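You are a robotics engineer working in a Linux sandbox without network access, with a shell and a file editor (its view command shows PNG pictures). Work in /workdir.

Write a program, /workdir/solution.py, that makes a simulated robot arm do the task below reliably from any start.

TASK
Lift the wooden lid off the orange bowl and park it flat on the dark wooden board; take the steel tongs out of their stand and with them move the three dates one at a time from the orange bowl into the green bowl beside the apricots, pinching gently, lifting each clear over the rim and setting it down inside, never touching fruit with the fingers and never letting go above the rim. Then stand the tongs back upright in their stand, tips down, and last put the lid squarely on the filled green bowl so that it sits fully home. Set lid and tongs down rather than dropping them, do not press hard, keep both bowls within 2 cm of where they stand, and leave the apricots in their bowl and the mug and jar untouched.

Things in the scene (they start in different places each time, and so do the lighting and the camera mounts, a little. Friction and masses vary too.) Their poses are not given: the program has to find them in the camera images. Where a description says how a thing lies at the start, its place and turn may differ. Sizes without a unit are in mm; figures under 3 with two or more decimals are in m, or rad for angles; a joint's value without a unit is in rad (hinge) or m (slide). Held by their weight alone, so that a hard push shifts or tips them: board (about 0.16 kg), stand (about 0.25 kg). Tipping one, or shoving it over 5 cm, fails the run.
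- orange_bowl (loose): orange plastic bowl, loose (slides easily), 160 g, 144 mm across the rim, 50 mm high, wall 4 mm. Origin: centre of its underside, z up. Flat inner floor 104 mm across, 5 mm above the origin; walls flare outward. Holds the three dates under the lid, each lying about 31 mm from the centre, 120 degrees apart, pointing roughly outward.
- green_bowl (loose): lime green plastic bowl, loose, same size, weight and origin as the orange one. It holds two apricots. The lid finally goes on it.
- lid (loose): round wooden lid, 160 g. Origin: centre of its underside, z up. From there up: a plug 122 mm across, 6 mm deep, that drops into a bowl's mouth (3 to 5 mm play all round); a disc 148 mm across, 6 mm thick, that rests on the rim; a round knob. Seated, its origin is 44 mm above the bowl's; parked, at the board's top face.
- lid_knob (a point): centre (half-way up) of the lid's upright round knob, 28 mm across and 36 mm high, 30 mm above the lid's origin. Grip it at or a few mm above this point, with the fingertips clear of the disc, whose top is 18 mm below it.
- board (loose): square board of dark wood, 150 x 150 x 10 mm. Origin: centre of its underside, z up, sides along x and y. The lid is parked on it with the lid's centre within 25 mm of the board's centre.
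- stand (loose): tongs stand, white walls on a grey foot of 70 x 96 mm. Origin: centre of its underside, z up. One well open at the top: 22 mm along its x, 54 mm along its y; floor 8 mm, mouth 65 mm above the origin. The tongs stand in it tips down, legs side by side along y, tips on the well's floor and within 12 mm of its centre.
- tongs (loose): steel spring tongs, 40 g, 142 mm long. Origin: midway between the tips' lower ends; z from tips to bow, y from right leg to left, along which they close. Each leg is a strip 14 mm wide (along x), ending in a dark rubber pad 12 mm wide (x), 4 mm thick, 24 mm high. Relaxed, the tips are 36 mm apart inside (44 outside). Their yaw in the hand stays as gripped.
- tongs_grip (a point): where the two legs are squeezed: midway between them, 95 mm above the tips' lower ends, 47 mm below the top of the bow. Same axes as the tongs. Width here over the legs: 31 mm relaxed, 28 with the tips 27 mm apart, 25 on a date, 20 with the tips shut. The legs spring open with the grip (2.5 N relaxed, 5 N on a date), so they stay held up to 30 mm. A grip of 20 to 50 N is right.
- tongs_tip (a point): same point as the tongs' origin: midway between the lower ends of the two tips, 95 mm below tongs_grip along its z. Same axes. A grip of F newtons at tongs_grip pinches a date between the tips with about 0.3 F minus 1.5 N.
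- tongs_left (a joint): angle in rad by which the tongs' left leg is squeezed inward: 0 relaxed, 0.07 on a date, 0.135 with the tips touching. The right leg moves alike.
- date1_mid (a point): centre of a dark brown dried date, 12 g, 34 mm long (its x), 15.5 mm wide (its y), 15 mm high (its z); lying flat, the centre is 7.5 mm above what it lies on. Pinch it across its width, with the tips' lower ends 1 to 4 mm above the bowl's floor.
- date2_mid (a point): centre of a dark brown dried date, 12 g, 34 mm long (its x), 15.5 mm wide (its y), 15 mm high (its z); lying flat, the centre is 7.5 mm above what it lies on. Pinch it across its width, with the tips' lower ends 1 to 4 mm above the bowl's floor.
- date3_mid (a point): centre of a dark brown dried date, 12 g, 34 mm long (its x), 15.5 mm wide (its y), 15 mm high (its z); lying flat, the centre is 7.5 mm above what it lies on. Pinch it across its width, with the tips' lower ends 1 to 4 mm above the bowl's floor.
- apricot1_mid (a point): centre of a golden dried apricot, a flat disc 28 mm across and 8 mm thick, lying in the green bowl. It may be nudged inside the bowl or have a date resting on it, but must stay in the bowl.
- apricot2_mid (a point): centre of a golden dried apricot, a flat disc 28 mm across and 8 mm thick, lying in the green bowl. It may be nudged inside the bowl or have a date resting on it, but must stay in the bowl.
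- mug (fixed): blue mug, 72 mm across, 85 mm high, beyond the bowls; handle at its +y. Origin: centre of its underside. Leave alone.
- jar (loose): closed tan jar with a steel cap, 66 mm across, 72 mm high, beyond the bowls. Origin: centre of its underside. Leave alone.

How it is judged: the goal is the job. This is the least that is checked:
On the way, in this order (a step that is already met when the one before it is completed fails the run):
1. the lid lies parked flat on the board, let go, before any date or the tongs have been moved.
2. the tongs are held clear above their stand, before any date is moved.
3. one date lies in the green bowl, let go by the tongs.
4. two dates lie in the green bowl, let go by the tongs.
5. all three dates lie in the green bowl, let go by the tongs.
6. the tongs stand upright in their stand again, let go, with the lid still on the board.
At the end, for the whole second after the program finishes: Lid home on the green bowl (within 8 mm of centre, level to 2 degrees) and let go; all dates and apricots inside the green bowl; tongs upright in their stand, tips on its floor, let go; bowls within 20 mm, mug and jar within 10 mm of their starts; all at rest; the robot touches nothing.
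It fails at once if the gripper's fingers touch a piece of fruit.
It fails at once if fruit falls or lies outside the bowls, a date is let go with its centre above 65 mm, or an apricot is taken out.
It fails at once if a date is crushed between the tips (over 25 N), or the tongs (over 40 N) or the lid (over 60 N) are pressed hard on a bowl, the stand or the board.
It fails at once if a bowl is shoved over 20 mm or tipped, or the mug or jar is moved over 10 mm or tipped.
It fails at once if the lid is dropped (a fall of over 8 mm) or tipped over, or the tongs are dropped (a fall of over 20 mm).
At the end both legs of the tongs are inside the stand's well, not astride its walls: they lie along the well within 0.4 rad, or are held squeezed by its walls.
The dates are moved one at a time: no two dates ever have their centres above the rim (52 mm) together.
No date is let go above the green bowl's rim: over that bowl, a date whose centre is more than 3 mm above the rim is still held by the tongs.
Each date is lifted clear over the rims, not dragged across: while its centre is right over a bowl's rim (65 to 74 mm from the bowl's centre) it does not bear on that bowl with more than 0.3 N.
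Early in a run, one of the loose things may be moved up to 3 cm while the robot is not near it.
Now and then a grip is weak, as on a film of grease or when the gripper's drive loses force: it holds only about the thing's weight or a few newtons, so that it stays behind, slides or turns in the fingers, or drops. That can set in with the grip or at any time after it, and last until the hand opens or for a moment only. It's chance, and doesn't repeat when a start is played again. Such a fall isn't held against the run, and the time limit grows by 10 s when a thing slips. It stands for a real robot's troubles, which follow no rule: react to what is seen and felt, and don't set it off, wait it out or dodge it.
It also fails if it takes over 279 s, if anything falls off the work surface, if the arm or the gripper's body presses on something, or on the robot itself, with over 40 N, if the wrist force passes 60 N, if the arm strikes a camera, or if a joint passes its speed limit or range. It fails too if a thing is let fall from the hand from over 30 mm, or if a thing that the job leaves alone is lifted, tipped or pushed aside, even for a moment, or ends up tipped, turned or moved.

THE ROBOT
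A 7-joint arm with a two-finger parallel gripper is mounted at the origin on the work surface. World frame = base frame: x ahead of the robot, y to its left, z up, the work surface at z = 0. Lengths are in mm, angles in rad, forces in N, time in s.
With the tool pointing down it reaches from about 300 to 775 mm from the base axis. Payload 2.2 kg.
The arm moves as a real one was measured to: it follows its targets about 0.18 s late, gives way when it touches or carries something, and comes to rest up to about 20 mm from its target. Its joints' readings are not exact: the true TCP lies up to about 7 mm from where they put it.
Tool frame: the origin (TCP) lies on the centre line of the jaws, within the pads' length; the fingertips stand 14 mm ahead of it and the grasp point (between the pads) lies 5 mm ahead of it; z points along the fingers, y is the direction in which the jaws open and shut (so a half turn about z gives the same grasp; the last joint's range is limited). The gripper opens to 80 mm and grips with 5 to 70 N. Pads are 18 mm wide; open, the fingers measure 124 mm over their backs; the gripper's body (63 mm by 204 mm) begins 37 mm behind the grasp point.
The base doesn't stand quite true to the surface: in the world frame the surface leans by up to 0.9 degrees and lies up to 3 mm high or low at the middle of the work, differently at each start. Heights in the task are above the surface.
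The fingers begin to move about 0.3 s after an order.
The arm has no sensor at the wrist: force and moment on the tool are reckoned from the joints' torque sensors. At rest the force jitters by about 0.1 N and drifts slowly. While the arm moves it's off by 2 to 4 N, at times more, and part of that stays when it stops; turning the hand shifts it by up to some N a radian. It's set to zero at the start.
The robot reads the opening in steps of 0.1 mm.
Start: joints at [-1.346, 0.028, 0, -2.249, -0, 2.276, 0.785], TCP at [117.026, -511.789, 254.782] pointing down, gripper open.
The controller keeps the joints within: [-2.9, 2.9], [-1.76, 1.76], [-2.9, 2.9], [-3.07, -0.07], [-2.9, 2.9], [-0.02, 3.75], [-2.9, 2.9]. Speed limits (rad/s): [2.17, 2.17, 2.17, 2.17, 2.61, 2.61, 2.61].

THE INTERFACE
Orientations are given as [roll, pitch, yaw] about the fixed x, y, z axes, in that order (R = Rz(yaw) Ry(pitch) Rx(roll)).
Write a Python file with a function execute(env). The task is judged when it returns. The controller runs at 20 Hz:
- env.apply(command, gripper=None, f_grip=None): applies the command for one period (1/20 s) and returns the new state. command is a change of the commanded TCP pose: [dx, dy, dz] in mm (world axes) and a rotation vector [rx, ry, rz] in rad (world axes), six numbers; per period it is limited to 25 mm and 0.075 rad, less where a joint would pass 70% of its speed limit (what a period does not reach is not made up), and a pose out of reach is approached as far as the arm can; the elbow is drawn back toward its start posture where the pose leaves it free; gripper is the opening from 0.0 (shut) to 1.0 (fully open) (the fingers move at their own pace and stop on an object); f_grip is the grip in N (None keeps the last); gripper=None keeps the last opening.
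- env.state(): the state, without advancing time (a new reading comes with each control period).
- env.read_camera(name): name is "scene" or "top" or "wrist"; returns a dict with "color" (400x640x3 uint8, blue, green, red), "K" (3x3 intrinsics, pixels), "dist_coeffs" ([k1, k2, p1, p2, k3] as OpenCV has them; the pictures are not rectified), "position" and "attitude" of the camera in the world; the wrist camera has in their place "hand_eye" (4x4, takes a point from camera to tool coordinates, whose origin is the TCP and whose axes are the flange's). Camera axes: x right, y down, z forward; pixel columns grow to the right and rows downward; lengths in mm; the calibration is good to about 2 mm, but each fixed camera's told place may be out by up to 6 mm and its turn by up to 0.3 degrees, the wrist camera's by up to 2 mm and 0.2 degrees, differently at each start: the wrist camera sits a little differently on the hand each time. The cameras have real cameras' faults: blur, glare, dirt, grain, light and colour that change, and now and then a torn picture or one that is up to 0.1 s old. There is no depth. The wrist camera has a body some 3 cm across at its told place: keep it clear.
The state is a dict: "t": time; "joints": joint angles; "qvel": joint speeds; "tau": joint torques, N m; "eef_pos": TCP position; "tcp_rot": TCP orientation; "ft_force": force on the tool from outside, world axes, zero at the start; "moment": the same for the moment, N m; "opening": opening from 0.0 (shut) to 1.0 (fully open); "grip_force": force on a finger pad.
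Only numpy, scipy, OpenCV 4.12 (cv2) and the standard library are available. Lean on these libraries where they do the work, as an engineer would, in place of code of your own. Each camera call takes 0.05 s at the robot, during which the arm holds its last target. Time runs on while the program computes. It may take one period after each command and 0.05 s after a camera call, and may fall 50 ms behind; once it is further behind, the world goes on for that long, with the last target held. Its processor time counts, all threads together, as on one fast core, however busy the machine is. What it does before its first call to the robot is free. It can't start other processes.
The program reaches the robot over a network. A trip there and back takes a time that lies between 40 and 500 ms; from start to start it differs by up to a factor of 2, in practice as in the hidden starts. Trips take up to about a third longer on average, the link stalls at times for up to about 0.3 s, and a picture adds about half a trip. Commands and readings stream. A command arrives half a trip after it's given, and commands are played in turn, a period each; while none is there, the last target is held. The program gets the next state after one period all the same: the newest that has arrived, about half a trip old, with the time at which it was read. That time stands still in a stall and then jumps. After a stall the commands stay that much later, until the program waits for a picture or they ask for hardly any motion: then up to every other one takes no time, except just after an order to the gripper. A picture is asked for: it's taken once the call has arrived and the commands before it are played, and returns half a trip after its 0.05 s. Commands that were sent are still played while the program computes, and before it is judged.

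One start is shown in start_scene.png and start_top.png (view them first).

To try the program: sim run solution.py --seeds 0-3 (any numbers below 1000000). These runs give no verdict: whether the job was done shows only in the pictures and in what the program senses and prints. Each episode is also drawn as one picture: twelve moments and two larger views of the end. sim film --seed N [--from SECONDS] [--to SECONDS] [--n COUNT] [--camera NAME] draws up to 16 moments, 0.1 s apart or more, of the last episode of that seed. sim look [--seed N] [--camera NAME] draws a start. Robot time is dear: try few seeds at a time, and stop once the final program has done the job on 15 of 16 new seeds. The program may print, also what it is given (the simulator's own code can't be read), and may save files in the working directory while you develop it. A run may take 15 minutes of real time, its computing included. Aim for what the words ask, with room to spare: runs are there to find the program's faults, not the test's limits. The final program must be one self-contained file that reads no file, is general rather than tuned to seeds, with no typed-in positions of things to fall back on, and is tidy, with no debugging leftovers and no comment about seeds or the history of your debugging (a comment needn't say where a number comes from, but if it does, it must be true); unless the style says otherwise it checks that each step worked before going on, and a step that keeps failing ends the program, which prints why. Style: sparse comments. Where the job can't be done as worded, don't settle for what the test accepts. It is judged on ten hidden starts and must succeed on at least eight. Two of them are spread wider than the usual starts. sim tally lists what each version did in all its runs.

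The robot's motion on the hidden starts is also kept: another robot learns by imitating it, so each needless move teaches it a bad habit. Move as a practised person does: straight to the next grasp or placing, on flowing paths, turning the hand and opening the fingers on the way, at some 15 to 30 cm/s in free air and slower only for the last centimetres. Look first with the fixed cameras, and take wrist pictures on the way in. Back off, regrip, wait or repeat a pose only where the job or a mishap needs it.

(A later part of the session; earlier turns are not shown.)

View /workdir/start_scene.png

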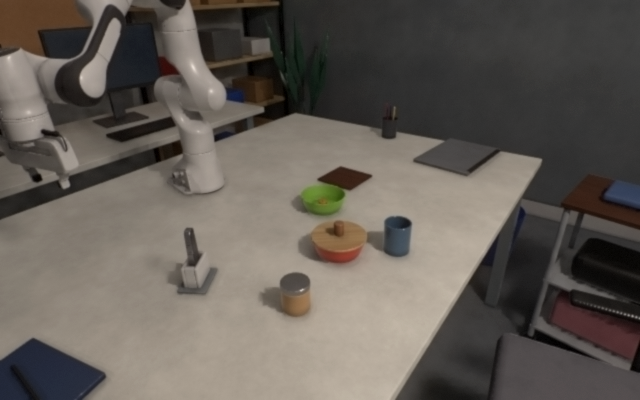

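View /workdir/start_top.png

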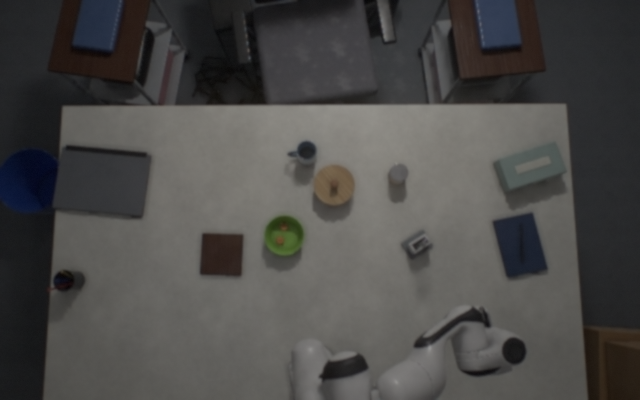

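```bash
cd /workdir; cat >> t9.py <<'E'
for free in ([4],[4,5],[2,4,5],[1,2,3,4,5]):
    def ex(y): x=np.zeros(22);x[free]=y[:len(free)];x[7:]=y[len(free):];return x
    s=least_squares(lambda y:res(ex(y),runs,1),np.zeros(len(free)+15),loss='soft_l1',f_scale=.5,x_scale='jac');x=ex(s.x);print(free,x[:7],s.cost)
    if free==[4,5]:
      for i,r in enumerate(runs):
        for g in r:
            W=np.array([(lambda k:k[0]+k[1]@(o[1]+x[7+3*i:10+3*i]))(kinematics(o[0]+x[:7])) for o in g]);print(W.mean(0).round(),(W-W.mean(0)).round(1).tolist())
E
python3 t9.py | tail -18
```

```text
[-0.007 -0.005  0.     0.     0.02  -0.007 -0.012] [ 0.3  0.3  0.1 -0.2 -0.1  0.1  0.  -0.1  0.1  1.6  0.9  0.1  2.5  0.1 -0. ] 0.8410867859123896 0.44335648337493533
[4] [0.   0.   0.   0.   0.02 0.   0.  ] 10.989259726793897
[4, 5] [ 0.     0.     0.     0.     0.02  -0.007  0.   ] 9.565117717465439
[ 518. -190.   68.] [[-0.6, -0.2, -0.6], [0.4, 0.2, -0.4], [0.4, 0.0, -0.3], [-0.1, 0.3, 0.7], [-0.3, 0.1, -0.5], [0.3, -0.4, 1.2]]
[351. 353.  62.] [[-0.3, 1.0, -0.4], [0.3, -1.0, 0.4]]
[609.  74.  27.] [[-0.2, 0.1, -0.0], [0.2, -0.1, 0.0]]
[ 545. -414.   68.] [[-0.5, -1.1, 0.0], [0.4, 0.3, 0.1], [0.0, 0.2, -0.5], [-0.2, -0.0, -0.1], [-0.0, 0.7, -0.1], [0.2, -0.1, 0.6]]
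[605. -58.  56.] [[0.5, 0.7, 0.3], [-0.5, -0.7, -0.3]]
[528. 362.  24.] [[0.3, -0.3, 0.1], [-0.3, 0.3, -0.1]]
[509. 239.  67.] [[-1.9, -0.6, -1.6], [0.6, 0.4, 1.0], [0.8, 0.4, 1.0], [0.2, 0.0, -0.0], [-0.4, -0.4, -1.1], [0.8, 0.1, 0.7]]
[ 562. -202.   54.] [[0.8, 0.2, 0.4], [-0.8, -0.2, -0.4]]
[664. 199.  26.] [[-0.1, 0.3, 0.6], [0.1, -0.3, -0.6]]
[578. -36.  54.] [[-0.1, -0.0, -0.2], [0.1, 0.0, 0.2]]
[ 523. -422.   47.] [[0.1, 0.1, -0.5], [-0.3, -0.0, 0.0], [0.3, -0.0, 0.5]]
[ 564. -203.   54.] [[0.1, 0.2, -0.2], [-0.1, -0.2, 0.2]]
[ 374. -293.   46.] [[0.0, 0.1, -0.3], [-0.0, 0.1, 0.0], [0.0, -0.2, 0.2]]
[2, 4, 5] [ 0.     0.     0.001  0.     0.02  -0.007  0.   ] 9.562780445065524
[1, 2, 3, 4, 5] [ 0.    -0.006  0.     0.     0.02  -0.007  0.   ] 9.451243485385664
```

```bash
cd /workdir; cat > solution.py <<'E'
"""Moves three dates from the orange bowl to the green one with tongs, then puts the lid on the green bowl.

Lengths are in mm. A pose is [x, y, z] or [x, y, z, yaw] in the world frame.
"""
from collections import deque

import cv2
import numpy as np
from scipy.spatial.distance import cdist
from scipy.spatial.transform import Rotation


class Failed(Exception):
    """The job cannot go on."""


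class Slipped(Exception):
    """What the hand held is no longer held."""


# ---------------------------------------------------------------------------------------------------- arm

DT = 0.05
LINKS = [(0, 333, 0), (0, 0, -1), (0, 316, 1), (82.5, 0, 1), (-82.5, 384, -1), (0, 0, 1), (88, 205.6, 1)]
START_JOINTS = np.array([-1.346, 0.028, 0, -2.249, 0, 2.276, 0.785])
START_TCP = np.array([117.026, -511.789, 254.782])
READING_ERROR = np.array([0, 0, 0, 0, 0.02, -0.007, 0])
FLANGE = 98.6
FULL_OPENING = 80.0

# The arm acts as springs and dampers, in joint and flange space, working against dry friction (SI units).
JOINT_K = np.diag([40, 30, 50, 25, 35, 25, 10.0])
JOINT_D = np.diag([4.4, 5.7, 5.1, 5.4, 2.8, 2.2, 1.0])
FLANGE_K = np.diag([400, 400, 400, 15, 15, 15.0])
FLANGE_D = np.diag([37, 37, 37, 2, 2, 2.0])
FRICTION = np.array([0.72, 1.19, 0.74, 0.99, 0.86, 0.58, 0.52])
TORQUE_BIAS = np.array([-0.28, -0.30, -0.14, -0.11, 0.03, -0.19, -0.05])
HAND_WEIGHT = 2.75
MOVING_MASS = 5.5
ELBOW_PULL = 0.037 * np.array([0, 0, 1, 0, 1, 0, 0])
TRIM_DEADBAND = np.repeat([0.3, 0.003], 3)
TRIM_LIMIT = np.repeat([8, 0.03], 3)


def kinematics(q):
    """TCP position, TCP rotation and Jacobian (m, rad)."""
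    rot, pos, axes, origins = np.eye(3), np.zeros(3), [], []
    for (a, d, s), angle in zip(LINKS, q - np.array([0, 0, 0, 0, 0, 0, np.pi / 4])):
        c, ca, sa = 1 - abs(s), np.cos(angle), np.sin(angle)
        pos = pos + rot @ [a, -s * d, c * d]
        rot = rot @ np.array([[ca, -sa, 0], [sa * c, ca * c, -s], [sa * s, ca * s, c]])
        axes.append(rot[:, 2])
        origins.append(pos)
    axes = np.array(axes)
    return pos, rot, np.vstack([np.cross(axes, pos - np.array(origins)).T / 1000, axes.T])


def joint_step(q, pos, rot):
    at, facing, jac = kinematics(q)
    return np.linalg.pinv(jac) @ np.r_[(pos - at) / 1000, rotvec(rot @ facing.T)]


def tool_pose(state):
    return kinematics(state["joints"] + READING_ERROR)[:2]


def rotvec(rot):
    return Rotation.from_matrix(rot).as_rotvec()


def rotation(vec):
    return Rotation.from_rotvec(vec).as_matrix()


def pointing_down(yaw):
    c, s = np.cos(yaw), np.sin(yaw)
    return np.array([[c, s, 0], [s, -c, 0], [0, 0, -1.0]])


def wrap(angle, period=2 * np.pi):
    return (angle + period / 2) % period - period / 2


def azimuth(pos):
    return np.arctan2(pos[1], pos[0])


def progress(length, speed, ramp=0.55):
    """Share of a move done after each period: smooth speeding up, cruise, smooth slowing down."""
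    ramp = np.clip(1.2 * np.sqrt(length / speed * ramp), 0.25, ramp)
    bell = np.hanning(round(ramp / DT) + 2)[1:-1]
    done = np.cumsum(np.convolve(np.ones(max(len(bell), int(np.ceil(length / speed / DT)))), bell))
    return done / done[-1]


def overlay(*parts):
    """Sums moves given as (first period, offset after each period) into one list of offsets."""
    first = min(start for start, _ in parts)
    ticks = np.arange(first, max(start + len(offsets) for start, offsets in parts))
    return sum(np.vstack([np.zeros(4), offsets])[np.clip(ticks - start + 1, 0, len(offsets))]
               for start, offsets in parts)


def vertical(change, speed):
    return np.outer(progress(abs(change), speed), [0, 0, change, 0])


class Arm:
    """Streams poses of a work point fixed in the hand, making up for the arm's friction, lag and sag."""

    def __init__(self, env):
        self.env, self.state = env, env.state()
        self.q_sent, self.q = START_JOINTS.copy(), START_JOINTS + READING_ERROR
        self.sent_pos, self.sent_rot = START_TCP.copy(), pointing_down(START_JOINTS[0])
        self.pose = np.r_[kinematics(self.q)[0], START_JOINTS[0]]
        self.recent = deque([self.pose] * 14, maxlen=14)
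        self.point, self.drag, self.trim, self.velocity = np.zeros(3), np.zeros(7), np.zeros(6), np.zeros(3)
        self.load, self.touching = 0.0, False
        self.order, self.held = (None, None), None

    @property
    def opening(self):
        return FULL_OPENING * self.state["opening"]

    def where(self):
        pos, rot = tool_pose(self.state)
        return pos + rot @ self.point

    def work_with(self, point):
        shift = np.r_[pointing_down(self.pose[3]) @ (point - self.point), 0]
        self.point, self.pose = np.array(point, float), self.pose + shift
        self.recent.extend([pose + shift for pose in self.recent])

    def fingers(self, opening, force=None):
        self.order = (opening / FULL_OPENING, force)

    def look(self, camera="wrist"):
        shot = self.env.read_camera(camera)
        self.state = self.env.state()
        return View(shot, self.state)

    def update_trim(self):
        # The link's delay varies, so the error is taken against the nearest of the recent poses.
        past = np.array(self.recent)
        here, rot = self.where(), tool_pose(self.state)[1]
        blend = np.linspace(0, 1, 4, endpoint=False)[:, None, None]
        poses = (past[:-3] * (1 - blend) + past[1:-2] * blend).reshape(-1, 4)
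        pose = poses[np.argmin(((poses[:, :3] - here) ** 2).sum(1) + (40 * wrap(poses[:, 3] - azimuth(rot[:, 0]))) ** 2)]
        error = np.r_[pose[:3] - here, rotvec(pointing_down(pose[3]) @ rot.T)]
        error -= np.clip(error, -TRIM_DEADBAND, TRIM_DEADBAND)
        speed = np.linalg.norm((past[-1] - past[-9]) * [1, 1, 1, 60]) / (8 * DT)
        calm = np.clip(1.5 - speed / 80, 0, 1)
        self.trim = np.clip(self.trim + 0.06 * calm * error - 0.05 * (1 - calm) * self.trim, -TRIM_LIMIT, TRIM_LIMIT)

    def joint_target(self, pos, rot):
        """Advances the model arm to a TCP pose, and returns the joint target that would pull the arm there."""
        _, facing, jac = kinematics(self.q)
        move = joint_step(self.q, pos, rot)
        flange = np.vstack([jac[:3] - np.cross(jac[3:].T, FLANGE / 1000 * facing[:, 2]).T, jac[3:]])
        give = np.linalg.inv(JOINT_K + flange.T @ FLANGE_K @ flange)
        damping = 0.5 * (JOINT_D + flange.T @ FLANGE_D @ flange) / DT
        velocity = jac[:3] @ move / DT
        force = MOVING_MASS * (velocity - self.velocity) / DT + [0, 0, HAND_WEIGHT + self.load]
        self.velocity = velocity

        # The elbow's swing is not commanded. The one that balances the springs tells each joint's direction.
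        null = np.linalg.svd(jac)[2][-1]
        pull = null * (null @ (ELBOW_PULL * (START_JOINTS - self.q_sent)))
        self.q_sent = self.q_sent + pull
        moves = move + pull + np.outer(np.sinh(np.linspace(-6, 6, 121)) * 1e-4, null)
        drags = self.drag + np.clip(np.clip(self.drag + moves / 0.0007, -1, 1) - self.drag, -0.4, 0.4)
        torques = TORQUE_BIAS + force @ jac[:3] + drags * FRICTION + moves @ damping
        targets = self.q - READING_ERROR + moves + torques @ give
        best = np.argmin(np.abs((targets - self.q_sent) @ null))
        self.q, self.drag = self.q + moves[best], drags[best]
        return targets[best]

    def step(self, pose):
        self.pose = np.array(pose, float)
        self.recent.append(self.pose)
        if not self.touching:
            self.update_trim()
        rot = rotation(self.trim[3:]) @ pointing_down(pose[3])
        pos, rot, _ = kinematics(self.joint_target(pose[:3] + self.trim[:3] - rot @ self.point, rot))
        shift, spin = pos - self.sent_pos, rotvec(rot @ self.sent_rot.T)
        turn = joint_step(self.q_sent, pos, rot)
        share = 1 / max(1, np.linalg.norm(shift) / 24, np.linalg.norm(spin) / 0.072, np.abs(turn).max() / 0.068)
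        self.sent_pos, self.sent_rot = self.sent_pos + share * shift, rotation(share * spin) @ self.sent_rot
        self.q_sent = self.q_sent + share * turn
        self.q_sent += joint_step(self.q_sent, self.sent_pos, self.sent_rot)
        self.state = self.env.apply(share * np.r_[shift, spin], *self.order)
        self.order = (None, None)

    def follow(self, offsets):
        """Plays a path from the present pose. Brakes and raises Slipped if the held check fails twice running."""
        misses = 0
        for pose in self.pose + offsets:
            before = self.pose
            self.step(pose)
            misses = misses + 1 if self.held and not self.held() else 0
            if misses == 2:
                lost_at, stride = self.where(), self.pose - before
                for share in np.linspace(0.9, 0, 8):
                    self.step(self.pose + share * stride)
                self.held, self.touching = None, False
                raise Slipped(lost_at)

    def hold(self, periods):
        self.follow(np.zeros((periods, 4)))

    def wait_for(self, condition, periods):
        for _ in range(periods):
            if condition():
                return True
            self.hold(1)
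        return False

    def grip(self, opening, force, closed):
        """Moves the fingers and waits until they have stopped with closed() true."""
        self.fingers(opening, force)
        openings = deque(maxlen=3)

        def stopped():
            openings.append(self.opening)
            return closed() and len(openings) == 3 and np.ptp(openings) < 0.35

        return self.wait_for(stopped, 45)

    def sideways(self, goal, speed):
        change = (goal - self.pose) * [1, 1, 0, 1]
        done = progress(max(np.linalg.norm(change[:2]), abs(change[3]) * speed / 0.95), speed)
        offsets = np.outer(done, change)
        radii = np.linalg.norm((self.pose + offsets)[:, :2], axis=1)
        bulge = min(400, radii[0], radii[-1]) - radii.min()
        if bulge > 0:
            outward = (self.pose + offsets[radii.argmin()])[:2] / radii.min()
            offsets[:, :2] += np.outer(4 * done * (1 - done), bulge * outward)
        return offsets

    def travel(self, goal, clear, slack=8.0):
        """One flowing move up, across and down, at least `clear` high when over `slack` from either end."""
        goal = np.array(goal, float)
        across, start = self.sideways(goal, 290), self.pose[2]
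        gone = np.linalg.norm(across[:, :2], axis=1)
        left = np.linalg.norm(across[:, :2] - across[-1, :2], axis=1)
        if gone[-1] < 2 * slack or min(start, goal[2]) >= clear:
            height = vertical(goal[2] - start, 200)
            stretched = np.interp(np.linspace(0, 1, max(len(across), len(height))),
                                  np.linspace(0, 1, len(height)), height[:, 2])
            parts = [(0, np.outer(stretched, [0, 0, 1, 0]))]
        else:
            top = max(start, goal[2]) if max(start, goal[2]) >= clear + 5 else clear + 14
            rise, fall = vertical(top - start, 230), vertical(goal[2] - top, 200)
            parts = []
            if top > start:
                parts.append((np.argmax(gone > slack) - np.argmax(start + rise[:, 2] >= clear), rise))
            if top > goal[2]:
                parts.append((np.argmax(left < slack) - np.sum(top + fall[:, 2] >= clear), fall))
        self.follow(overlay((0, across), *parts))
        self.hold(3)

    def descent(self, goal, lined_up, speed):
        """Path down to a pose, in line with it from `lined_up` above it."""
        across, down = self.sideways(goal, 110), vertical(goal[2] - self.pose[2], speed)
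        arrives = np.argmax(np.linalg.norm((across - across[-1]) * [1, 1, 0, 30], axis=1) < 1.0)
        passes = np.argmax(down[:, 2] - down[-1, 2] < lined_up)
        return overlay((0, across), (max(0, arrives - passes), down))

    def lower(self, goal, lined_up, speed=130):
        self.follow(self.descent(np.array(goal, float), lined_up, speed))

    def set_down(self, goal, lined_up, press=4.0):
        """Lowers until the held thing stands. Returns how far above the goal it came to rest."""
        goal = np.array(goal, float)
        quick = self.descent(goal + [0, 0, 5, 0], lined_up - 5, 130)
        path = overlay((0, quick), (len(quick) - 7, vertical(-5 - press, 22)))
        near = np.argmax(self.pose[2] + path[:, 2] < goal[2] + 8)
        self.follow(path[:near])
        self.touching = True
        self.follow(path[near:] - path[near - 1])
        for _ in range(6):
            self.come_to_rest()
            if self.where()[2] - self.pose[2] > 2:
                break
            self.follow(vertical(-3, 15))
        return self.where()[2] - goal[2]

    def come_to_rest(self):
        readings = deque(maxlen=4)

        def still():
            if not readings or self.state["t"] > readings[-1][0]:
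                readings.append((self.state["t"], self.where()[2]))
            return len(readings) == 4 and np.ptp(np.array(readings)[:, 1]) < 0.3

        self.wait_for(still, 25)

    def let_go(self, opening, clear_at):
        self.held, self.load = None, 0.0
        self.fingers(opening)
        self.follow(vertical(max(self.where()[2] - self.pose[2] - 1.5, 0.1), 15))
        opened = self.wait_for(lambda: self.opening > clear_at, 40)
        self.touching = False
        if not opened:
            raise Failed("the fingers do not open")


# ------------------------------------------------------------------------------------------------- vision

def sample(image, uv):
    flat = np.ascontiguousarray(uv, np.float32).reshape(-1, uv.shape[-2], 2)
    out = cv2.remap(image, flat, None, cv2.INTER_LINEAR, borderMode=cv2.BORDER_REPLICATE)
    return out.reshape(uv.shape[:-1] + image.shape[2:])


def blur(image, sigma):
    return cv2.GaussianBlur(image, (0, 0), sigma)


def span(half, step):
    return np.arange(-round(half / step), round(half / step) + 1) * step


def yawed(points, yaw):
    c, s = np.cos(yaw), np.sin(yaw)
    return points @ np.array([[c, s, 0], [-s, c, 0], [0, 0, 1]])


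def box(hx, hy, low, high):
    return np.array([[x, y, z] for x in (-hx, hx) for y in (-hy, hy) for z in (low, high)], float)


class View:
    """One picture, scaled so that the table is white, with its camera's pose."""

    def __init__(self, shot, state):
        self.K, self.dist = np.array(shot["K"], float), np.array(shot["dist_coeffs"], float)
        image = shot["color"].astype(np.float32)
        self.visible = np.zeros(image.shape[:2], np.uint8)
        self.visible[4:-4, 4:-4] = 1
        if "hand_eye" in shot:
            mount = np.array(shot["hand_eye"])
            self.tcp, self.tool = tool_pose(state)
            self.rot, self.pos = self.tool @ mount[:3, :3], self.tcp + self.tool @ mount[:3, 3]
            self.opening = FULL_OPENING * state["opening"]
            for side in (-1, 1):
                self.hide(self.in_world(box(13, 16, -30, 16) + [0, side * (self.opening / 2 + 13), 0]))
            table = image[:300]
        else:
            self.rot, self.pos = Rotation.from_euler("xyz", shot["attitude"]).as_matrix(), np.array(shot["position"])
            table = image[120:330, 130:480]
        cells = cv2.resize(table, (32, 20), interpolation=cv2.INTER_AREA).reshape(-1, 3) + 1
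        self.image = image / np.median(cells[np.argsort(np.ptp(cells, axis=1) / cells.max(1))[:200]], 0)
        b, g, r = cv2.split(self.image)
        self.grey, self.red, self.green = (b + g + r) / 3, r - (g + b) / 2, g - (r + b) / 2
        self.shade = np.log(np.maximum(np.maximum(r, g), b) + 0.12)

    def in_world(self, points):
        return points @ self.tool.T + self.tcp

    def in_hand(self, points):
        return (points - self.tcp) @ self.tool

    def project(self, points):
        # Written out because cv2.projectPoints also builds a Jacobian, which is too slow for whole grids.
        cam = (points - self.pos) @ self.rot
        depth = np.maximum(cam[..., 2], 1.0)
        x, y = cam[..., 0] / depth, cam[..., 1] / depth
        k1, k2, p1, p2, k3 = self.dist
        r = np.minimum(x * x + y * y, 1.3)
        gain = 1 + r * (k1 + r * (k2 + r * k3))
        u = x * gain + 2 * p1 * x * y + p2 * (r + 2 * x * x)
        v = y * gain + 2 * p2 * x * y + p1 * (r + 2 * y * y)
        return np.stack([self.K[0, 0] * u + self.K[0, 2], self.K[1, 1] * v + self.K[1, 2]], -1)

    def ground(self, uv, z):
        ray = self.rot @ np.r_[cv2.undistortPoints(np.array([[uv]], float), self.K, self.dist).ravel(), 1]
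        return self.pos + ray * (z - self.pos[2]) / ray[2]

    def hide(self, points):
        pixels = np.round(self.project(points.reshape(-1, 3))).astype(np.int32)
        cv2.fillConvexPoly(self.visible, cv2.convexHull(pixels), 0)

    def edges(self, model, pose):
        """Pixels of a model's edge points, and their normals toward the side that should be higher."""
        ends = self.project(model(pose))
        along = ends[:, 1] - ends[:, 0]
        along /= np.linalg.norm(along, axis=1, keepdims=True) + 1e-9
        return ends.mean(1), np.stack([along[:, 1], -along[:, 0]], 1)

    def search(self, image, model, pose, spans, sigma, contrast):
        """Best edge score and pose on a grid. spans maps three pose indices to offsets, the first two of position."""
        smooth = blur(image, sigma)
        gain = self.visible * np.float32(0.31 * sigma / contrast)
        slope = cv2.merge([cv2.Sobel(smooth, -1, 1, 0) * gain, cv2.Sobel(smooth, -1, 0, 1) * gain])
        (i, di), (j, dj), (k, dk) = spans.items()
        grid = np.stack(np.meshgrid(di, dj), -1).reshape(-1, 2).astype(np.float32)
        axes, best = np.eye(len(pose)), (-1, pose)
        for offset in dk:
            centre = pose + offset * axes[k]
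            uv, normal = np.float32(self.edges(model, centre))
            rates = np.float32([self.edges(model, centre + axes[a])[0] - uv for a in (i, j)])
            found = sample(slope, uv + (grid @ rates.reshape(2, -1)).reshape(len(grid), -1, 2))
            score = np.tanh(found[..., 0] * normal[:, 0] + found[..., 1] * normal[:, 1]).mean(1)
            n = score.argmax()
            if score[n] > best[0]:
                best = score[n], centre + grid[n, 0] * axes[i] + grid[n, 1] * axes[j]
        return best

    def gaps(self, smooth, uv, normal, width, contrast):
        """Distance from each model point to the picture's edge along its normal, and how clear that edge is."""
        offsets = np.arange(-width - 1, width + 1.01, 0.5)
        across = uv[:, None] + offsets[:, None] * normal[:, None]
        profile = sum(sample(smooth, across + s * normal[:, None, ::-1] * [1, -1]) for s in (-1.5, 0, 1.5)) / 3
        slope, offsets = (profile[:, 4:] - profile[:, :-4]) * (1.7 / contrast), offsets[2:-2]
        peak = (slope[:, 1:-1] >= slope[:, 2:]) & (slope[:, 1:-1] >= slope[:, :-2])
        merit = peak * np.sqrt(np.maximum(slope[:, 1:-1], 0)) * np.exp(-0.7 * (offsets[1:-1] / width) ** 2)
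        n, rows = merit.argmax(1) + 1, np.arange(len(uv))
        a, b, c = slope[rows, n - 1], slope[rows, n], slope[rows, n + 1]
        gap = offsets[n] + 0.25 * np.clip((a - c) / np.minimum(a - 2 * b + c, -1e-6), -1, 1)
        return gap, np.clip(2 * b - 0.5, 0, 1) * (merit.max(1) > 0)

    def fit(self, image, model, pose, sigma, widths, contrast):
        """Robust least-squares fit of a model's edges. Returns the share of them that agree, and the pose."""
        smooth, sigma = blur(image, 0.9), np.array(sigma)
        prior, pose, axes = np.array(pose, float), np.array(pose, float), np.eye(len(pose))
        for width in widths:
            uv, normal = self.edges(model, pose)
            seen = sample(self.visible, uv)
            gap, weight = self.gaps(smooth, uv, normal, width, contrast)
            jac = np.stack([((self.edges(model, pose + d)[0] - uv) * normal).sum(1) for d in 0.01 * axes * sigma], 1) * 100
            change = np.zeros(len(pose))
            for scale in np.geomspace(width, max(1.0, width / 4), 5):
                w = seen * weight / (1 + ((gap - jac @ change) / scale) ** 2) ** 2
                change = np.linalg.solve(jac.T @ (w[:, None] * jac) + axes, jac.T @ (w * gap) + (prior - pose) / sigma)
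            pose += change * sigma
        return (seen * weight)[np.abs(gap - jac @ change) < 2].sum() / max(seen.sum(), len(uv) / 6), pose

    def ovals(self, image, centre, reach, half_length, half_width, count):
        """Poses and scores of the best bright ovals of a given size within reach of a point, at its height."""
        step = 1.25
        gx, gy = np.meshgrid(*[span(reach + 22, step)] * 2, indexing="ij")
        uv = self.project(centre + np.stack([gx, gy, 0 * gx], -1))
        seen = sample(self.visible, uv).astype(np.float32)
        plan = sample(image, uv) * seen
        kernel = np.stack(np.meshgrid(*[span(half_length + 5, step)] * 2, [0], indexing="ij"), -1)[:, :, 0]
        yaws = np.arange(24 if half_length > half_width else 1) * np.pi / 24
        scores = []
        for yaw in yaws:
            local = yawed(kernel, -yaw)
            core, outer = (np.hypot(local[..., 0] / (half_length + m), local[..., 1] / (half_width + m)) < 1
                           for m in (-0.5, 4))
            (inside, shown), (around, ring) = ([cv2.filter2D(a, -1, np.float32(k / k.sum())) for a in (plan, seen)]
                                               for k in (core, outer & ~core))
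            scores.append((inside / (shown + 1e-3) - around / (ring + 1e-3)) * np.minimum(shown, ring).clip(0) ** 0.5)
        scores = np.array(scores)
        scores[:, np.hypot(gx, gy) > reach] = -1
        found = []
        for _ in range(count):
            k, i, j = np.unravel_index(scores.argmax(), scores.shape)
            found.append((np.r_[centre + [gx[i, j], gy[i, j], 0], yaws[k]], scores[k, i, j]))
            local = yawed(np.stack([gx - gx[i, j], gy - gy[i, j], 0 * gx], -1), -yaws[k])
            scores[:, np.hypot(local[..., 0] / (half_length + 9), local[..., 1] / (half_width + 6)) < 1] = -1
        return found


# An edge model maps a pose to short segments; seen from above, the higher image value is on a segment's left.

def line(a, b, n, trim=0.08):
    points = np.linspace(np.array(a, float), np.array(b, float), 101)[np.linspace(100 * trim, 100 - 100 * trim, n + 1).astype(int)]
    return np.stack([points[:-1], points[1:]], 1)


def outline(corners, n):
    return np.concatenate([line(a, b, n) for a, b in zip(corners, corners[1:])])


def circle(radius, z, n=96):
    angles = np.linspace(0, 2 * np.pi, n, endpoint=False)[:, None] + [-0.01, 0.01]
    return np.stack([radius * np.cos(angles), radius * np.sin(angles), np.full(angles.shape, z)], -1)


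def placed(*shapes):
    shape = np.concatenate(shapes)
    return lambda pose: yawed(shape, pose[3] if len(pose) > 3 else 0) + pose[:3]


def both_sides(*shapes):
    shape = np.concatenate(shapes)
    return np.concatenate([shape, shape[:, ::-1] * [1, -1, 1]])


LID = placed(circle(74, 12))
RIM = placed(circle(72, 50))
BOARD = placed(outline([(75, 75, 8), (75, -75, 8), (-75, -75, 8), (-75, 75, 8), (75, 75, 8)], 24))
SHORT_WALLS = both_sides(line((-11, 27.3, 65), (11, 27.3, 65), 10), line((11, 36.2, 65), (-11, 36.2, 65), 10))
LONG_WALLS = np.concatenate([line((11.8, 27, 65), (11.8, -27, 65), 14), line((-11.8, -27, 65), (-11.8, 27, 65), 14)])
STAND = placed(SHORT_WALLS, LONG_WALLS, outline([(-20, 48, 6), (35, 48, 4), (35, -48, 4), (-20, -48, 6)], 10))
BOW = placed(both_sides(
    outline([(-7, 0, 142), (-7, 9.4, 139.6), (-7, 13, 133), (7, 13, 133), (7, 15, 100)], 4),
    outline([(7, 11, 133.5), (7, 8.2, 139), (7, 0, 141)], 4), line((-7, 11.9, 118), (-7, 13.6, 92), 4)))


def stand_mouth(pose):
    """The long walls' rounded edges look wider or narrower with the light; pose[4] takes that up."""
    return yawed(np.concatenate([SHORT_WALLS, LONG_WALLS * [1 + pose[4], 1, 1]]), pose[3]) + pose[:3]


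# One leg of the held tongs, as (x, distance outward from the leg's middle, height above the tip).
LEG = np.concatenate([line((6, -2, 0), (6, 2, 0), 5, 0.2), line((6, 2, 0), (6, 2, 24), 5),
                      line((-6, -1.5, 24), (-6, -1.5, 0), 5), line((7, 0.6, 35), (7, 0.6, 72), 4),
                      line((-7, -0.7, 66), (-7, -0.7, 30), 4)])
HINGE_HEIGHT, HINGE_HALF_WIDTH, PAD_CONTACT = 135.0, 13.36, 6.0


def held_tongs(view):
    """Edge model of the tongs in the hand; its pose is the tips' midpoint in the tool frame."""
    def model(tip):
        lever = max(HINGE_HEIGHT - tip[2] + PAD_CONTACT, 8) / HINGE_HEIGHT
        half_gap = np.clip(HINGE_HALF_WIDTH - 4 + (view.opening / 2 - HINGE_HALF_WIDTH) / lever, 0, 18)
        x, out, height = np.moveaxis(LEG, -1, 0)
        y = out + half_gap + 2 + (10 - half_gap) * height / HINGE_HEIGHT
        legs = both_sides(np.stack([x, y, tip[2] - height], -1))
        return view.in_world(legs + (legs[..., 2:] - PAD_CONTACT) / (tip[2] - PAD_CONTACT) * [tip[0], tip[1], 0])
    return model


def hide_tongs(view, tip):
    for leg in np.split(view.in_hand(held_tongs(view)(tip)).reshape(-1, 1, 3), 2):
        view.hide(view.in_world(np.concatenate([leg + box(1.5, 2, 0, 1.5), leg + box(1, 3, -40, -40)], 1)))


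def find_disc(view, image, model, guess, reach=48):
    _, pose = view.search(image, model, guess, {0: span(reach, 3), 1: span(reach, 3), 2: span(7, 7)}, 4, 0.2)
    share, pose = view.fit(image, model, pose, [10, 10, 10], (12, 6, 3), 0.1)
    return pose if share > 0.55 else None


def find_stand(view, guess, reach):
    grid = {0: span(reach, 2), 1: span(reach, 2), 3: span(0.07 + reach / 200, 0.07)}
    _, pose = view.search(view.shade, STAND, guess, grid, 2.5, 0.3)
    share, pose = view.fit(view.grey, stand_mouth, np.r_[pose, 0], [10, 10, 8, 0.2, 0.1], (6, 4, 3), 0.08)
    return pose[:4] if share > 0.45 else None


def find_standing_tongs(view, stand):
    grid = {0: span(16, 1), 1: span(12, 1), 3: span(0.21, 0.07)}
    _, pose = view.search(view.shade, BOW, stand + [0, 0, 8, 0], grid, 1.5, 0.3)
    share, pose = view.fit(view.grey, BOW, pose, [10, 10, 0.01, 0.1], (5, 3, 3), 0.15)
    return pose if share > 0.4 else None


def find_dates(view, bowl, colour, count):
    """Dates in a bowl: unlike shadows, they lack the bowl's colour."""
    rich = blur(colour, 0.8) / (blur(view.image.max(2), 0.8) + 0.05)
    usual = np.median(sample(rich, view.project(circle(45, 10) + bowl)))
    found = view.ovals(np.clip(1 - rich / usual, -0.1, 0.8), bowl + [0, 0, 12.5], 46, 17, 7.75, count)
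    return [pose for pose, score in found if score > 0.17]


def find_apricots(view, bowl):
    _, g, r = cv2.split(blur(view.image, 0.7))
    found = view.ovals((r - g) / (r + g + 0.1), bowl + [0, 0, 13], 42, 14, 14, 2)
    return [(pose[:2] - bowl[:2], score) for pose, score in found]


def match_stand(view, start):
    """Correlates a drawing of the stand, at every turn, with the overhead picture around a start point."""
    blocks = np.array([box(35, 48, 0, 8), box(19, 35, 8, 65), box(19, 35, 65, 65), box(11, 27, 65, 65), box(7, 13, 140, 150)])
    corner = np.round(view.project(start + [0, 0, 40])) - 19
    around = cv2.getRectSubPix(view.grey, (54, 54), tuple(corner + 18.5))
    best = (-1, None)
    for yaw in np.arange(16) * np.pi / 16:
        drawing = np.ones((76, 76), np.float32)
        for pixels, tone in zip((view.project(yawed(blocks, yaw) + start) - corner) * 2, (0.5, 0.65, 1.15, 0.3, 0.5)):
            cv2.fillConvexPoly(drawing, cv2.convexHull(np.round(pixels).astype(np.int32)), tone)
        pair = around, blur(drawing, 2)[::2, ::2].copy()
        details = [blur(image, 0.8) - blur(image, 2) for image in pair]
        _, score, _, at = cv2.minMaxLoc(sum(cv2.matchTemplate(*p, cv2.TM_CCOEFF_NORMED) for p in (pair, details)) / 2)
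        if score > best[0]:
            best = score, np.r_[view.ground(view.project(start) + at - 8, 0), yaw]
    return best


class Overview:
    """The overhead picture as an evenly lit map of the work area, in which things are found one by one."""

    STEP, HEIGHT = 6.0, 45.0

    def __init__(self, view, hand):
        self.view = view
        self.x, self.y = np.meshgrid(np.arange(60, 930, self.STEP), np.arange(-780, 780, self.STEP), indexing="ij")
        self.uv = view.project(np.stack([self.x, self.y, np.full(self.x.shape, self.HEIGHT)], -1))
        plan = sample(blur(view.image, 0.7), self.uv)
        coarse = np.clip(cv2.resize(plan, None, fx=1 / 3, fy=1 / 3, interpolation=cv2.INTER_AREA) * 120, 0, 255)
        plan *= 120 / (cv2.resize(cv2.medianBlur(np.uint8(coarse), 25), self.x.shape[::-1]) + np.float32(1))
        self.b, self.g, self.r = cv2.split(plan)
        self.grey = plan.mean(2)
        arm = np.array([[*hand[:2] * s, z] for s in np.linspace(0, 1, 12) for z in hand[2] + np.array([50, 200, 350])])
        radius = np.hypot(self.x, self.y)
        self.free = (radius > 290) & (radius < 790) & (np.abs(np.arctan2(self.y, self.x)) < 1.25)
        self.free &= cdist(self.uv.reshape(-1, 2), view.project(arm)).min(1).reshape(radius.shape) > 25

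    def blobs(self, image, inner, outer, z, count, where=None):
        """Places on the table, and scores, of the discs at height z that are brightest against their surround."""
        radii = np.hypot(*np.meshgrid(span(120, self.STEP), span(120, self.STEP)))
        core, ring = radii < inner, (radii > outer) & (radii < outer + 16)
        score = cv2.filter2D(image, -1, np.float32(core / core.sum() - ring / ring.sum()))
        score[~(self.free if where is None else where)] = -9
        for _ in range(count):
            n = np.unravel_index(score.argmax(), score.shape)
            yield score[n], self.view.ground(self.uv[n], z) * [1, 1, 0]
            score[np.hypot(self.x - self.x[n], self.y - self.y[n]) < 60] = -9

    def claim(self, name, found, least, radius):
        score, pose = max(found, key=lambda item: item[0])
        if score < least:
            raise Failed(f"the {name} is not seen from above")
        self.exclude(pose, radius)
        return pose

    def exclude(self, pose, radius):
        self.free &= np.hypot(self.x - pose[0], self.y - pose[1]) > radius

    def green_bowl(self):
        lime = self.g - (self.r + self.b) / 2 - np.abs(self.r - self.b) / 4
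        pose = self.claim("green bowl", self.blobs(lime, 70, 72, 45, 1), 0.03, 110)
        return self.view.fit(self.view.green, RIM, pose, [5, 5, 0.01], (3, 3), 0.1)[1]

    def board(self):
        grid = {0: span(15, 3), 1: span(15, 3), 3: span(0.75, 0.11)}
        return self.claim("board", (self.view.search(self.view.shade, BOARD, np.r_[at, 0], grid, 0.8, 0.2)
                                    for _, at in self.blobs(-self.grey, 72, 100, 10, 3)), 0.35, 110)

    def lid(self):
        return self.claim("lid", self.blobs(self.r - self.b, 72, 76, 56, 1), 0.06, 110)

    def mug(self):
        beyond = (self.x > 400) & (np.abs(self.y) < 450)
        return self.claim("mug", self.blobs((self.b - self.r) / (self.grey + 0.3), 36, 40, 60, 1, beyond), 0, 65)

    def stand(self):
        detail = np.abs(self.grey - blur(self.grey, 1.5))
        return self.claim("stand", (match_stand(self.view, at) for _, at in self.blobs(detail, 42, 65, 45, 4)), 0.5, 60)


# ----------------------------------------------------------------------------------------------- planning

YAW_RANGE = (-1.7, 2.3)
DATE_DISCS = np.array([[-9, 0, 0], [0, 0, 0], [9, 0, 0.0]])
TIP_DISCS = np.array([[x, y, 0.0] for x in (-3, 3) for y in (-13, 13)])


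def easiest_yaw(pose, pos, yaws=None):
    """The hand's yaws at pos that are in the last joint's range, those needing the least turn first."""
    base = azimuth(pos)
    turns = span(2.3, 0.1) if yaws is None else np.add.outer(wrap(yaws - base), [-2 * np.pi, 0, 2 * np.pi]).ravel()
    turns = turns[(turns > YAW_RANGE[0]) & (turns < YAW_RANGE[1])]
    return base + turns[np.argsort(np.abs(turns - 0.8 * (pose[3] - azimuth(pose))))]


def jaw_yaw(pose, pos, yaw):
    return easiest_yaw(pose, pos, np.array([yaw, yaw + np.pi]))[0]


def roomy_yaw(pose, pos, obstacles):
    """A yaw at pos that keeps the gripper's body and the camera away from upright (position, radius) obstacles."""
    def room(yaw):
        gaps = [35.0]
        for at, radius in obstacles:
            x, y, _ = yawed(at[:3] - pos[:3], -yaw)
            body = np.hypot(max(abs(x) - 32, 0), max(abs(y) - 102, 0))
            gaps.append(min(body, np.hypot(x - 74, y) - 20, np.hypot(x + 25, y) - 74) - radius)
        return min(gaps)

    return max(easiest_yaw(pose, pos), key=lambda yaw: room(yaw) // 4)


def free_spot(apricots, dates, count, effort):
    """Place [x, y, yaw] about the bowl's centre for a date, that leaves room for count - 1 more."""
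    rings = [(0, 1), (12, 6), (22, 12), (31, 24)]
    spots = np.array([[r * np.cos(a), r * np.sin(a), yaw] for r, n in rings for a in np.arange(n) * 2 * np.pi / n
                      for yaw in np.arange(12) * np.pi / 12])

    def discs(poses, shape):
        c, s = np.cos(poses[:, 2:]), np.sin(poses[:, 2:])
        return poses[:, None, :2] + np.stack([c * shape[:, 0] - s * shape[:, 1], s * shape[:, 0] + c * shape[:, 1]], -1)

    radii = np.repeat([8, 3.5], [len(DATE_DISCS), len(TIP_DISCS)])
    parts = discs(spots, np.vstack([DATE_DISCS, TIP_DISCS]))
    lying = discs(np.array(dates).reshape(-1, 3), DATE_DISCS).reshape(-1, 2)
    room = (54 - np.linalg.norm(parts, axis=-1) - radii).min(1)
    for points, radius in ((np.array(apricots), 14), (lying, 8)):
        gaps = np.linalg.norm(parts[:, :, None] - points, axis=-1) - radii[:, None] - radius
        room = np.minimum(room, gaps.min((1, 2), initial=9))
    keep = room >= min(0, np.quantile(room, 0.9))
    spots, parts, room = spots[keep], parts[keep], room[keep]
    apart = cdist(parts.reshape(-1, 2), parts[:, :3].reshape(-1, 2)).reshape(len(spots), -1, len(spots), 3)
    apart = (apart.min(3) - radii[:, None] - 8).min(1)
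    apart = np.minimum(apart, apart.T)
    for margin in (4, 3, 2, 1, 0, -3, -np.inf):
        fits = room >= margin
        pairs = np.float32((apart >= margin) & fits & fits[:, None])
        fits = [fits, pairs.any(1), (pairs @ pairs * pairs).any(1)][count - 1]
        if fits.any():
            return min(spots[fits], key=effort)


# ---------------------------------------------------------------------------------------------------- job

FINGERTIPS = np.array([0, 0, 14.0])
HAND_OPEN = 52.0
LID_IN_HAND, LID_WEIGHT, LID_GRIP = 38.0, 1.6, 50.0
# The tongs are gripped a little above their grip point, so that the bow clears the gripper's body.
TONGS_IN_HAND, TONGS_WEIGHT, TONGS_GRIP = 113.0, 0.4, 32.0
TONGS_WIDE, TONGS_NARROW, ON_DATE = 28.7, 27.5, (23.9, 27.0)
FLOOR, PINCH_HEIGHT = 5.0, 2.5
OVER_THINGS, OVER_TONGS = 98.0, 168.0
TRIES = 4


class Job:
    def __init__(self, env):
        self.arm = Arm(env)
        self.arm.work_with(FINGERTIPS)
        self.tongs_in_stand, self.tip = True, None
        self.dates_left, self.dates_placed = [], []

    def run(self):
        self.survey()
        self.move_lid(self.park_lid)
        self.move_dates()
        self.move_lid(self.close_bowl)

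    def note(self, text):
        print(f"{self.arm.state['t']:5.1f} s  {text}")

    def see(self, what, find, camera="wrist"):
        """Takes pictures until find() gives a result."""
        for _ in range(3):
            found = find(self.arm.look(camera))
            if found is not None:
                return found
            self.note(f"{what} not recognised in the picture")
        raise Failed(f"cannot find {what}")

    def survey(self):
        def find(view):
            overview = Overview(view, self.arm.where())
            try:
                return overview.green_bowl(), overview.board(), overview.lid(), overview.mug(), overview.stand(), view
            except Failed as reason:
                self.note(reason)

        self.green, self.board, self.orange, self.mug, self.stand, view = self.see("the things", find, "top")
        self.lid = self.orange + [0, 0, 44]
        self.apricots = [at for at, _ in find_apricots(view, self.green)]

    def travel(self, goal, radius, slack=8.0):
        """Moves the work point, which has things within `radius` around it, over whatever lies in the way."""
        path = np.linspace(self.arm.pose[:2], goal[:2], 60)
        by_tongs = self.tongs_in_stand and cdist(path, [self.stand[:2]]).min() < radius + 65
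        self.arm.travel(goal, OVER_TONGS if by_tongs else OVER_THINGS, slack)

    def lid_yaw(self, pos):
        return roomy_yaw(self.arm.pose, pos, [(self.stand, 35), (self.mug, 55)])

    # The lid

    def move_lid(self, put):
        for _ in range(TRIES):
            try:
                if self.take_lid() and put():
                    return
            except Slipped as slip:
                self.note("the lid slipped")
                self.arm.let_go(HAND_OPEN, 34)
                self.arm.work_with(FINGERTIPS)
                self.find_fallen_lid(slip.args[0])
        raise Failed("the lid could not be moved")

    def take_lid(self):
        arm = self.arm
        arm.fingers(HAND_OPEN, LID_GRIP)
        yaw = self.lid_yaw(self.lid)
        self.travel(np.r_[self.lid + [0, 0, 125], yaw], 50, 4)
        self.lid = self.see("the lid", lambda view: find_disc(view, view.red, LID, self.lid))
        if np.linalg.norm(self.lid - self.orange - [0, 0, 44]) < 50:
            self.orange = self.lid - [0, 0, 44]
        arm.work_with([0, 0, LID_IN_HAND])
        arm.lower(np.r_[self.lid, yaw], 35)
        if not arm.grip(0, LID_GRIP, lambda: arm.opening < 31) or arm.opening < 24:
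            raise Slipped(self.lid)
        arm.held, arm.load = lambda: arm.opening > 22, LID_WEIGHT
        self.note("lid gripped")
        return True

    def find_fallen_lid(self, lost_at):
        self.lid = np.r_[lost_at[:2], self.lid[2]]

    def hover_with_lid(self, pos):
        """Stops a little short of pos, where the wrist camera sees past the lid."""
        yaw = self.lid_yaw(pos)
        self.travel(np.r_[pos[:3] + yawed(np.array([-25, 0, 0]), yaw) + [0, 0, OVER_THINGS], yaw], 76)
        return yaw

    def measure_lid(self, view):
        """Finds the lid in the hand, and blanks it out of the view."""
        def model(at):
            return view.in_world(LID(np.zeros(3)) * [1, -1, -1] + at)

        grid = {0: span(8, 1), 1: span(4, 1), 2: LID_IN_HAND - self.arm.point[2] + np.arange(-4, 25, 2)}
        _, at = view.search(view.red, model, self.arm.point, grid, 4, 0.2)
        share, at = view.fit(view.red, model, at, [5, 5, 5], (10, 5, 4), 0.08)
        self.note(f"DBG lid in hand {at.round(1)} {share:.2f}")
        if share > 0.35:
            self.arm.work_with(at)
        view.hide(view.in_world(np.vstack([circle(77.5, -12), circle(77.5, -6)]) + self.arm.point))

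    def leave_lid(self):
        self.lid = self.arm.where()
        self.arm.let_go(HAND_OPEN, 38)
        self.arm.work_with(FINGERTIPS)

    def park_lid(self):
        def find(view):
            self.measure_lid(view)
            grid = {0: span(45, 2.5), 1: span(45, 2.5), 3: span(0.24, 0.08)}
            _, pose = view.search(view.shade, BOARD, self.board, grid, 2.5, 0.3)
            share, pose = view.fit(view.shade, BOARD, pose, [4, 4, 0.01, 0.1], (6, 4), 0.2)
            self.note(f"DBG board {(pose - self.board).round(2)} {share:.2f}")
            return pose if share > 0.4 else None

        self.board[2] = self.orange[2]
        yaw = self.hover_with_lid(self.board)
        self.board = self.see("the board", find)
        rest = self.arm.set_down(np.r_[self.board[:3] + [0, 0, 10], yaw], 60, press=6)
        self.leave_lid()
        self.note(f"lid parked, DBG {rest:.1f}")
        return abs(rest) < 15

    def close_bowl(self):
        def find(view):
            self.measure_lid(view)
            _, pose = view.search(view.green, RIM, self.green, {0: span(12, 1), 1: span(12, 1), 2: [0]}, 2.5, 0.2)
            share, pose = view.fit(view.green, RIM, pose, [3, 3, 0.3], (6, 3), 0.1)
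            self.note(f"DBG green {(pose - self.green).round(2)} {share:.2f}")
            return pose if share > 0.4 else None

        for _ in range(TRIES):
            yaw = self.hover_with_lid(self.green)
            self.green = self.see("the green bowl", find)
            rest = self.arm.set_down(np.r_[self.green + [0, 0, 44], yaw], 20, press=5)
            self.note(f"DBG lid rest {rest:.1f}")
            if rest < 3.5:
                break
            self.note("the lid is not home")
            self.arm.touching = False
        else:
            raise Failed("the lid does not go home")
        self.leave_lid()
        self.arm.follow(vertical(90, 200))
        self.arm.hold(3)
        seat = self.green + [0, 0, 44]
        self.lid = self.see("the lid", lambda view: find_disc(view, view.red, LID, seat, 15))
        self.note(f"lid on the green bowl, {np.linalg.norm((self.lid - seat)[:2]):.1f} mm off centre DBG {(self.lid - seat).round(1)}")
        return np.linalg.norm((self.lid - seat)[:2]) < 7 and self.lid[2] - seat[2] < 4

    # The tongs

    def holding_tongs(self):
        return self.arm.state["grip_force"] > 0.8 and self.arm.opening > 18

    def holding_date(self):
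        return ON_DATE[0] < self.arm.opening < ON_DATE[1]

    def take_tongs(self):
        def find(view):
            stand = find_stand(view, self.stand, 44)
            tongs = None if stand is None else find_standing_tongs(view, stand)
            return None if tongs is None else (stand, tongs)

        arm = self.arm
        self.stand[3] = jaw_yaw(arm.pose, self.stand, self.stand[3])
        self.travel(self.stand + [0, 0, 205, 0], 50, 4)
        self.stand, tongs = self.see("the tongs in their stand", find)
        arm.work_with([0, 0, TONGS_IN_HAND])
        arm.lower(tongs, 45)
        if not arm.grip(TONGS_WIDE, TONGS_GRIP, lambda: arm.opening < 30 and self.holding_tongs()):
            raise Slipped(tongs[:3])
        view = arm.look()
        stand = find_stand(view, self.stand, 6)
        self.note(f"DBG stand {self.stand.round(2)} tongs {(tongs - self.stand).round(2)} near {None if stand is None else (stand - self.stand).round(2)}")
        if stand is not None and abs(stand[2] - self.stand[2]) < 5:
            self.stand = stand
        arm.work_with([0, 0, view.tcp[2] - self.stand[2] - 8])
        arm.held, arm.load, self.tongs_in_stand = self.holding_tongs, TONGS_WEIGHT, False
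        self.tip = None
        self.note(f"tongs gripped DBG {arm.point.round(1)} {arm.state['grip_force']:.1f}")

    def measure_tips(self, view):
        """Updates where the tips are in the hand, and blanks the tongs out of the view."""
        model, tip = held_tongs(view), self.arm.point
        near, start = view.search(view.shade, model, tip, {0: span(3, 0.6), 1: span(4.2, 0.6), 2: [0]}, 1.2, 0.4)
        far, moved = view.search(view.shade, model, tip, {0: span(24, 0.8), 1: span(4.8, 0.8), 2: np.arange(-4, 21, 4)}, 1.2, 0.4)
        shifted = far > max(0.4, near + 0.1)
        share, fitted = view.fit(view.shade, model, moved if shifted else start, [3, 3, 3 if shifted else 0.01], (3, 3), 0.25)
        self.note(f"DBG tips near {near:.2f} far {far:.2f} {moved.round(1)} fit {share:.2f} {fitted.round(1)}")
        if shifted:
            self.note("the tongs have shifted in the hand")
        if share > 0.45:
            self.arm.work_with(fitted)
        hide_tongs(view, self.arm.point)

    def return_tongs(self):
        def find(view):
            self.measure_tips(view)
            return find_stand(view, self.stand, 12)

        arm = self.arm
        self.stand[3] = jaw_yaw(arm.pose, self.stand, self.stand[3])
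        for _ in range(TRIES):
            self.travel(self.stand + [0, 0, OVER_THINGS + 2, 0], 25, 12)
            self.stand = self.see("the stand", find)
            rest = arm.set_down(self.stand + [0, 0, 8, 0], 68, press=3.5)
            if rest < 10:
                break
            self.note("the tongs are not on the well's floor")
            arm.touching = False
        else:
            raise Failed("the tongs do not go into their stand")
        arm.let_go(HAND_OPEN, 42)
        arm.work_with(FINGERTIPS)
        self.tongs_in_stand = True
        self.note(f"tongs in their stand DBG {rest:.1f}")

    # The dates

    def move_dates(self):
        mishaps = 0
        while len(self.dates_placed) < 3 or not self.tongs_in_stand:
            try:
                if self.tongs_in_stand:
                    self.take_tongs()
                if len(self.dates_placed) < 3:
                    self.pick_date()
                    self.place_date()
                else:
                    self.return_tongs()
            except Slipped as slip:
                mishaps += 1
                self.note(f"DBG slip {slip.args[0].round()} opening {self.arm.opening:.1f} force {self.arm.state['grip_force']:.1f}")
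                if mishaps > TRIES:
                    raise Failed("the grip keeps failing")
                self.recover(slip.args[0])

    def recover(self, lost_at):
        arm = self.arm
        arm.held = None
        if arm.grip(TONGS_WIDE, TONGS_GRIP, lambda: arm.opening > 28) and self.holding_tongs():
            arm.held = self.holding_tongs
            return
        arm.let_go(HAND_OPEN, 42)
        arm.work_with(FINGERTIPS)
        self.tongs_in_stand = True

    def pick_date(self):
        def find(view):
            self.measure_tips(view)
            bowl = find_disc(view, view.red, RIM, self.orange, 21)
            dates = [] if bowl is None else find_dates(view, bowl, view.red, 3 - len(self.dates_placed))
            return (bowl, dates) if dates else None

        def turn_to(date):
            return abs(jaw_yaw(arm.pose, date, date[3]) - arm.pose[3])

        arm = self.arm
        arm.fingers(TONGS_WIDE, TONGS_GRIP)
        if self.dates_left:
            aim = min(self.dates_left, key=turn_to)
            yaw = jaw_yaw(arm.pose, aim, aim[3])
        else:
            yaw = easiest_yaw(arm.pose, self.orange)[0]
            aim = self.orange + yawed(np.array([-18, 0, 0]), yaw)
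        self.travel(np.r_[aim[:2], self.orange[2] + 66, yaw], 25, 12 if self.dates_placed else 3)
        self.orange, dates = self.see("the dates", find)
        dates.sort(key=lambda date: np.linalg.norm((date - arm.pose)[:2]) + 40 * turn_to(date))
        date, self.dates_left = dates[0], dates[1:]
        self.note(f"DBG orange {self.orange.round(1)} dates {[(d - np.r_[self.orange, 0]).round(1).tolist() for d in dates]}")
        goal = np.r_[date[:2], self.orange[2] + FLOOR + PINCH_HEIGHT, jaw_yaw(arm.pose, date, date[3])]
        arm.lower(goal, 22, 110)
        arm.wait_for(lambda: np.linalg.norm(arm.where() - goal[:3]) < 1.6, 20)
        self.note(f"DBG at date {(arm.where() - goal[:3]).round(1)}")
        if not arm.grip(0, TONGS_GRIP, lambda: arm.state["grip_force"] > 0.7 * TONGS_GRIP) or not self.holding_date():
            raise Slipped(goal[:3])
        self.pinch_height = arm.where()[2] - self.orange[2]
        self.note(f"date pinched DBG {arm.opening:.1f} {(arm.where() - goal[:3]).round(1)}")
        arm.held = self.holding_date

    def choose_spot(self, near):
        def effort(spot):
            return (near * np.linalg.norm(self.green[:2] + spot[:2] - arm.pose[:2])
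                    + 40 * abs(wrap(spot[2] - yaw, np.pi)))

        arm = self.arm
        yaw = easiest_yaw(arm.pose, self.green)[0] if not near else arm.pose[3]
        spot = free_spot(self.apricots, self.dates_placed, 3 - len(self.dates_placed), effort)
        return spot, np.r_[self.green + [*spot[:2], 0], jaw_yaw(arm.pose, self.green, spot[2])]

    def place_date(self):
        def find(view):
            self.measure_tips(view)
            view.hide(view.in_world(box(20, 10, -15, 3) + arm.point))
            bowl = find_disc(view, view.green, RIM, self.green, 21 if self.dates_placed else 48)
            if bowl is not None:
                for at, score in find_apricots(view, bowl):
                    self.note(f"DBG apricot {at.round(1)} {score:.2f} {np.round(self.apricots).tolist()}")
                    if score > 0.33:
                        self.apricots[cdist([at], self.apricots).argmin()] = at
            return bowl

        arm = self.arm
        _, goal = self.choose_spot(0)
        self.travel(goal + [0, 0, 70, 0], 25, 12)
        self.green = self.see("the green bowl", find)
        spot, goal = self.choose_spot(1)
        rest = arm.set_down(goal + [0, 0, self.pinch_height, 0], 25, press=3)
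        arm.let_go(TONGS_NARROW, TONGS_NARROW - 0.3)
        arm.held, arm.load = self.holding_tongs, TONGS_WEIGHT
        self.dates_placed.append(spot)
        self.note(f"date {len(self.dates_placed)} set down DBG {spot.round(1)} rest {rest:.1f} green {self.green.round(1)}")


def execute(env):
    cv2.setNumThreads(1)
    try:
        Job(env).run()
        print("done")
    except Failed as reason:
        print("stopped:", reason)
E
cat > rec.py <<'E'
import sys; sys.path.insert(0,'/workdir')
import solution as S, dev
def execute(env):
    env=dev.Rec(env); init=S.Arm.__init__
    def i2(a,e): init(a,e); env.tag=lambda:(a.pose.copy(),a.point.copy(),a.touching)
    S.Arm.__init__=i2
    try: S.execute(env)
    finally: env.save('r')
E
cat > t10.py <<'E'
from u import *
from solution import *
import time
cv2.setNumThreads(1);np.set_printoptions(precision=2,suppress=True,linewidth=150)
for i in range(12):
    d=pickle.load(open(f'd/start{i}.pkl','rb'));t=time.process_time();v=View(d['top'],None);o=Overview(v,START_TCP)
    r=o.green_bowl(),o.board(),o.lid(),o.mug(),o.stand();a=find_apricots(v,r[0]);t1=time.process_time();s=free_spot([x for x,_ in a],[],3,lambda s:abs(s[2]));print(round(t1-t,2),round(time.process_time()-t1,2),r[4],a,s)
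o=[]
for f,q,l,g in ((8872,(518.6,-193.4,3,-.46),(354,353,6),(564,-384,0)),(9522,(543,-419,3,-.07),(608,-60,1),(468,168,0)),(7692,(512.5,236.3,3,-.1),(564,-206,-1),(378,-294,0))):
    log,pics,_=pickle.load(open(f'd/p3_{f}.pkl','rb'));V=lambda k:View(*pics[k][1:3])
    t=time.process_time();v=V(10);s=find_stand(v,np.array(q)+[20,-20,-3,.1],44);print(s,find_standing_tongs(v,s),time.process_time()-t,find_stand(V(12),s,6))
    t=time.process_time();v=V(14);m=held_tongs(v);sc,p=v.search(v.shade,m,np.array([0,0,112.]),{0: span(24, 0.8), 1: span(4.8, 0.8), 2: np.arange(-4, 21, 4)},1.2,.4);print(sc,p,v.fit(v.shade,m,p,[3,3,3],(3,3),.25));hide_tongs(v,p)
    b=find_disc(v,v.red,RIM,np.array(l,float),21);D=find_dates(v,b,v.red,3);print(b,D,time.process_time()-t)
    v.image[v.visible==0]*=.5
    o.append(draw(v,[(m,p),(RIM,b)]+[(placed(circle(1,0,30)*[17,7.75,1]),d) for d in D],(50,400,170,470)))
cv2.imwrite('a.png',np.hstack(o))
E
export OMP_NUM_THREADS=1 OPENBLAS_NUM_THREADS=1; python3 t10.py
```

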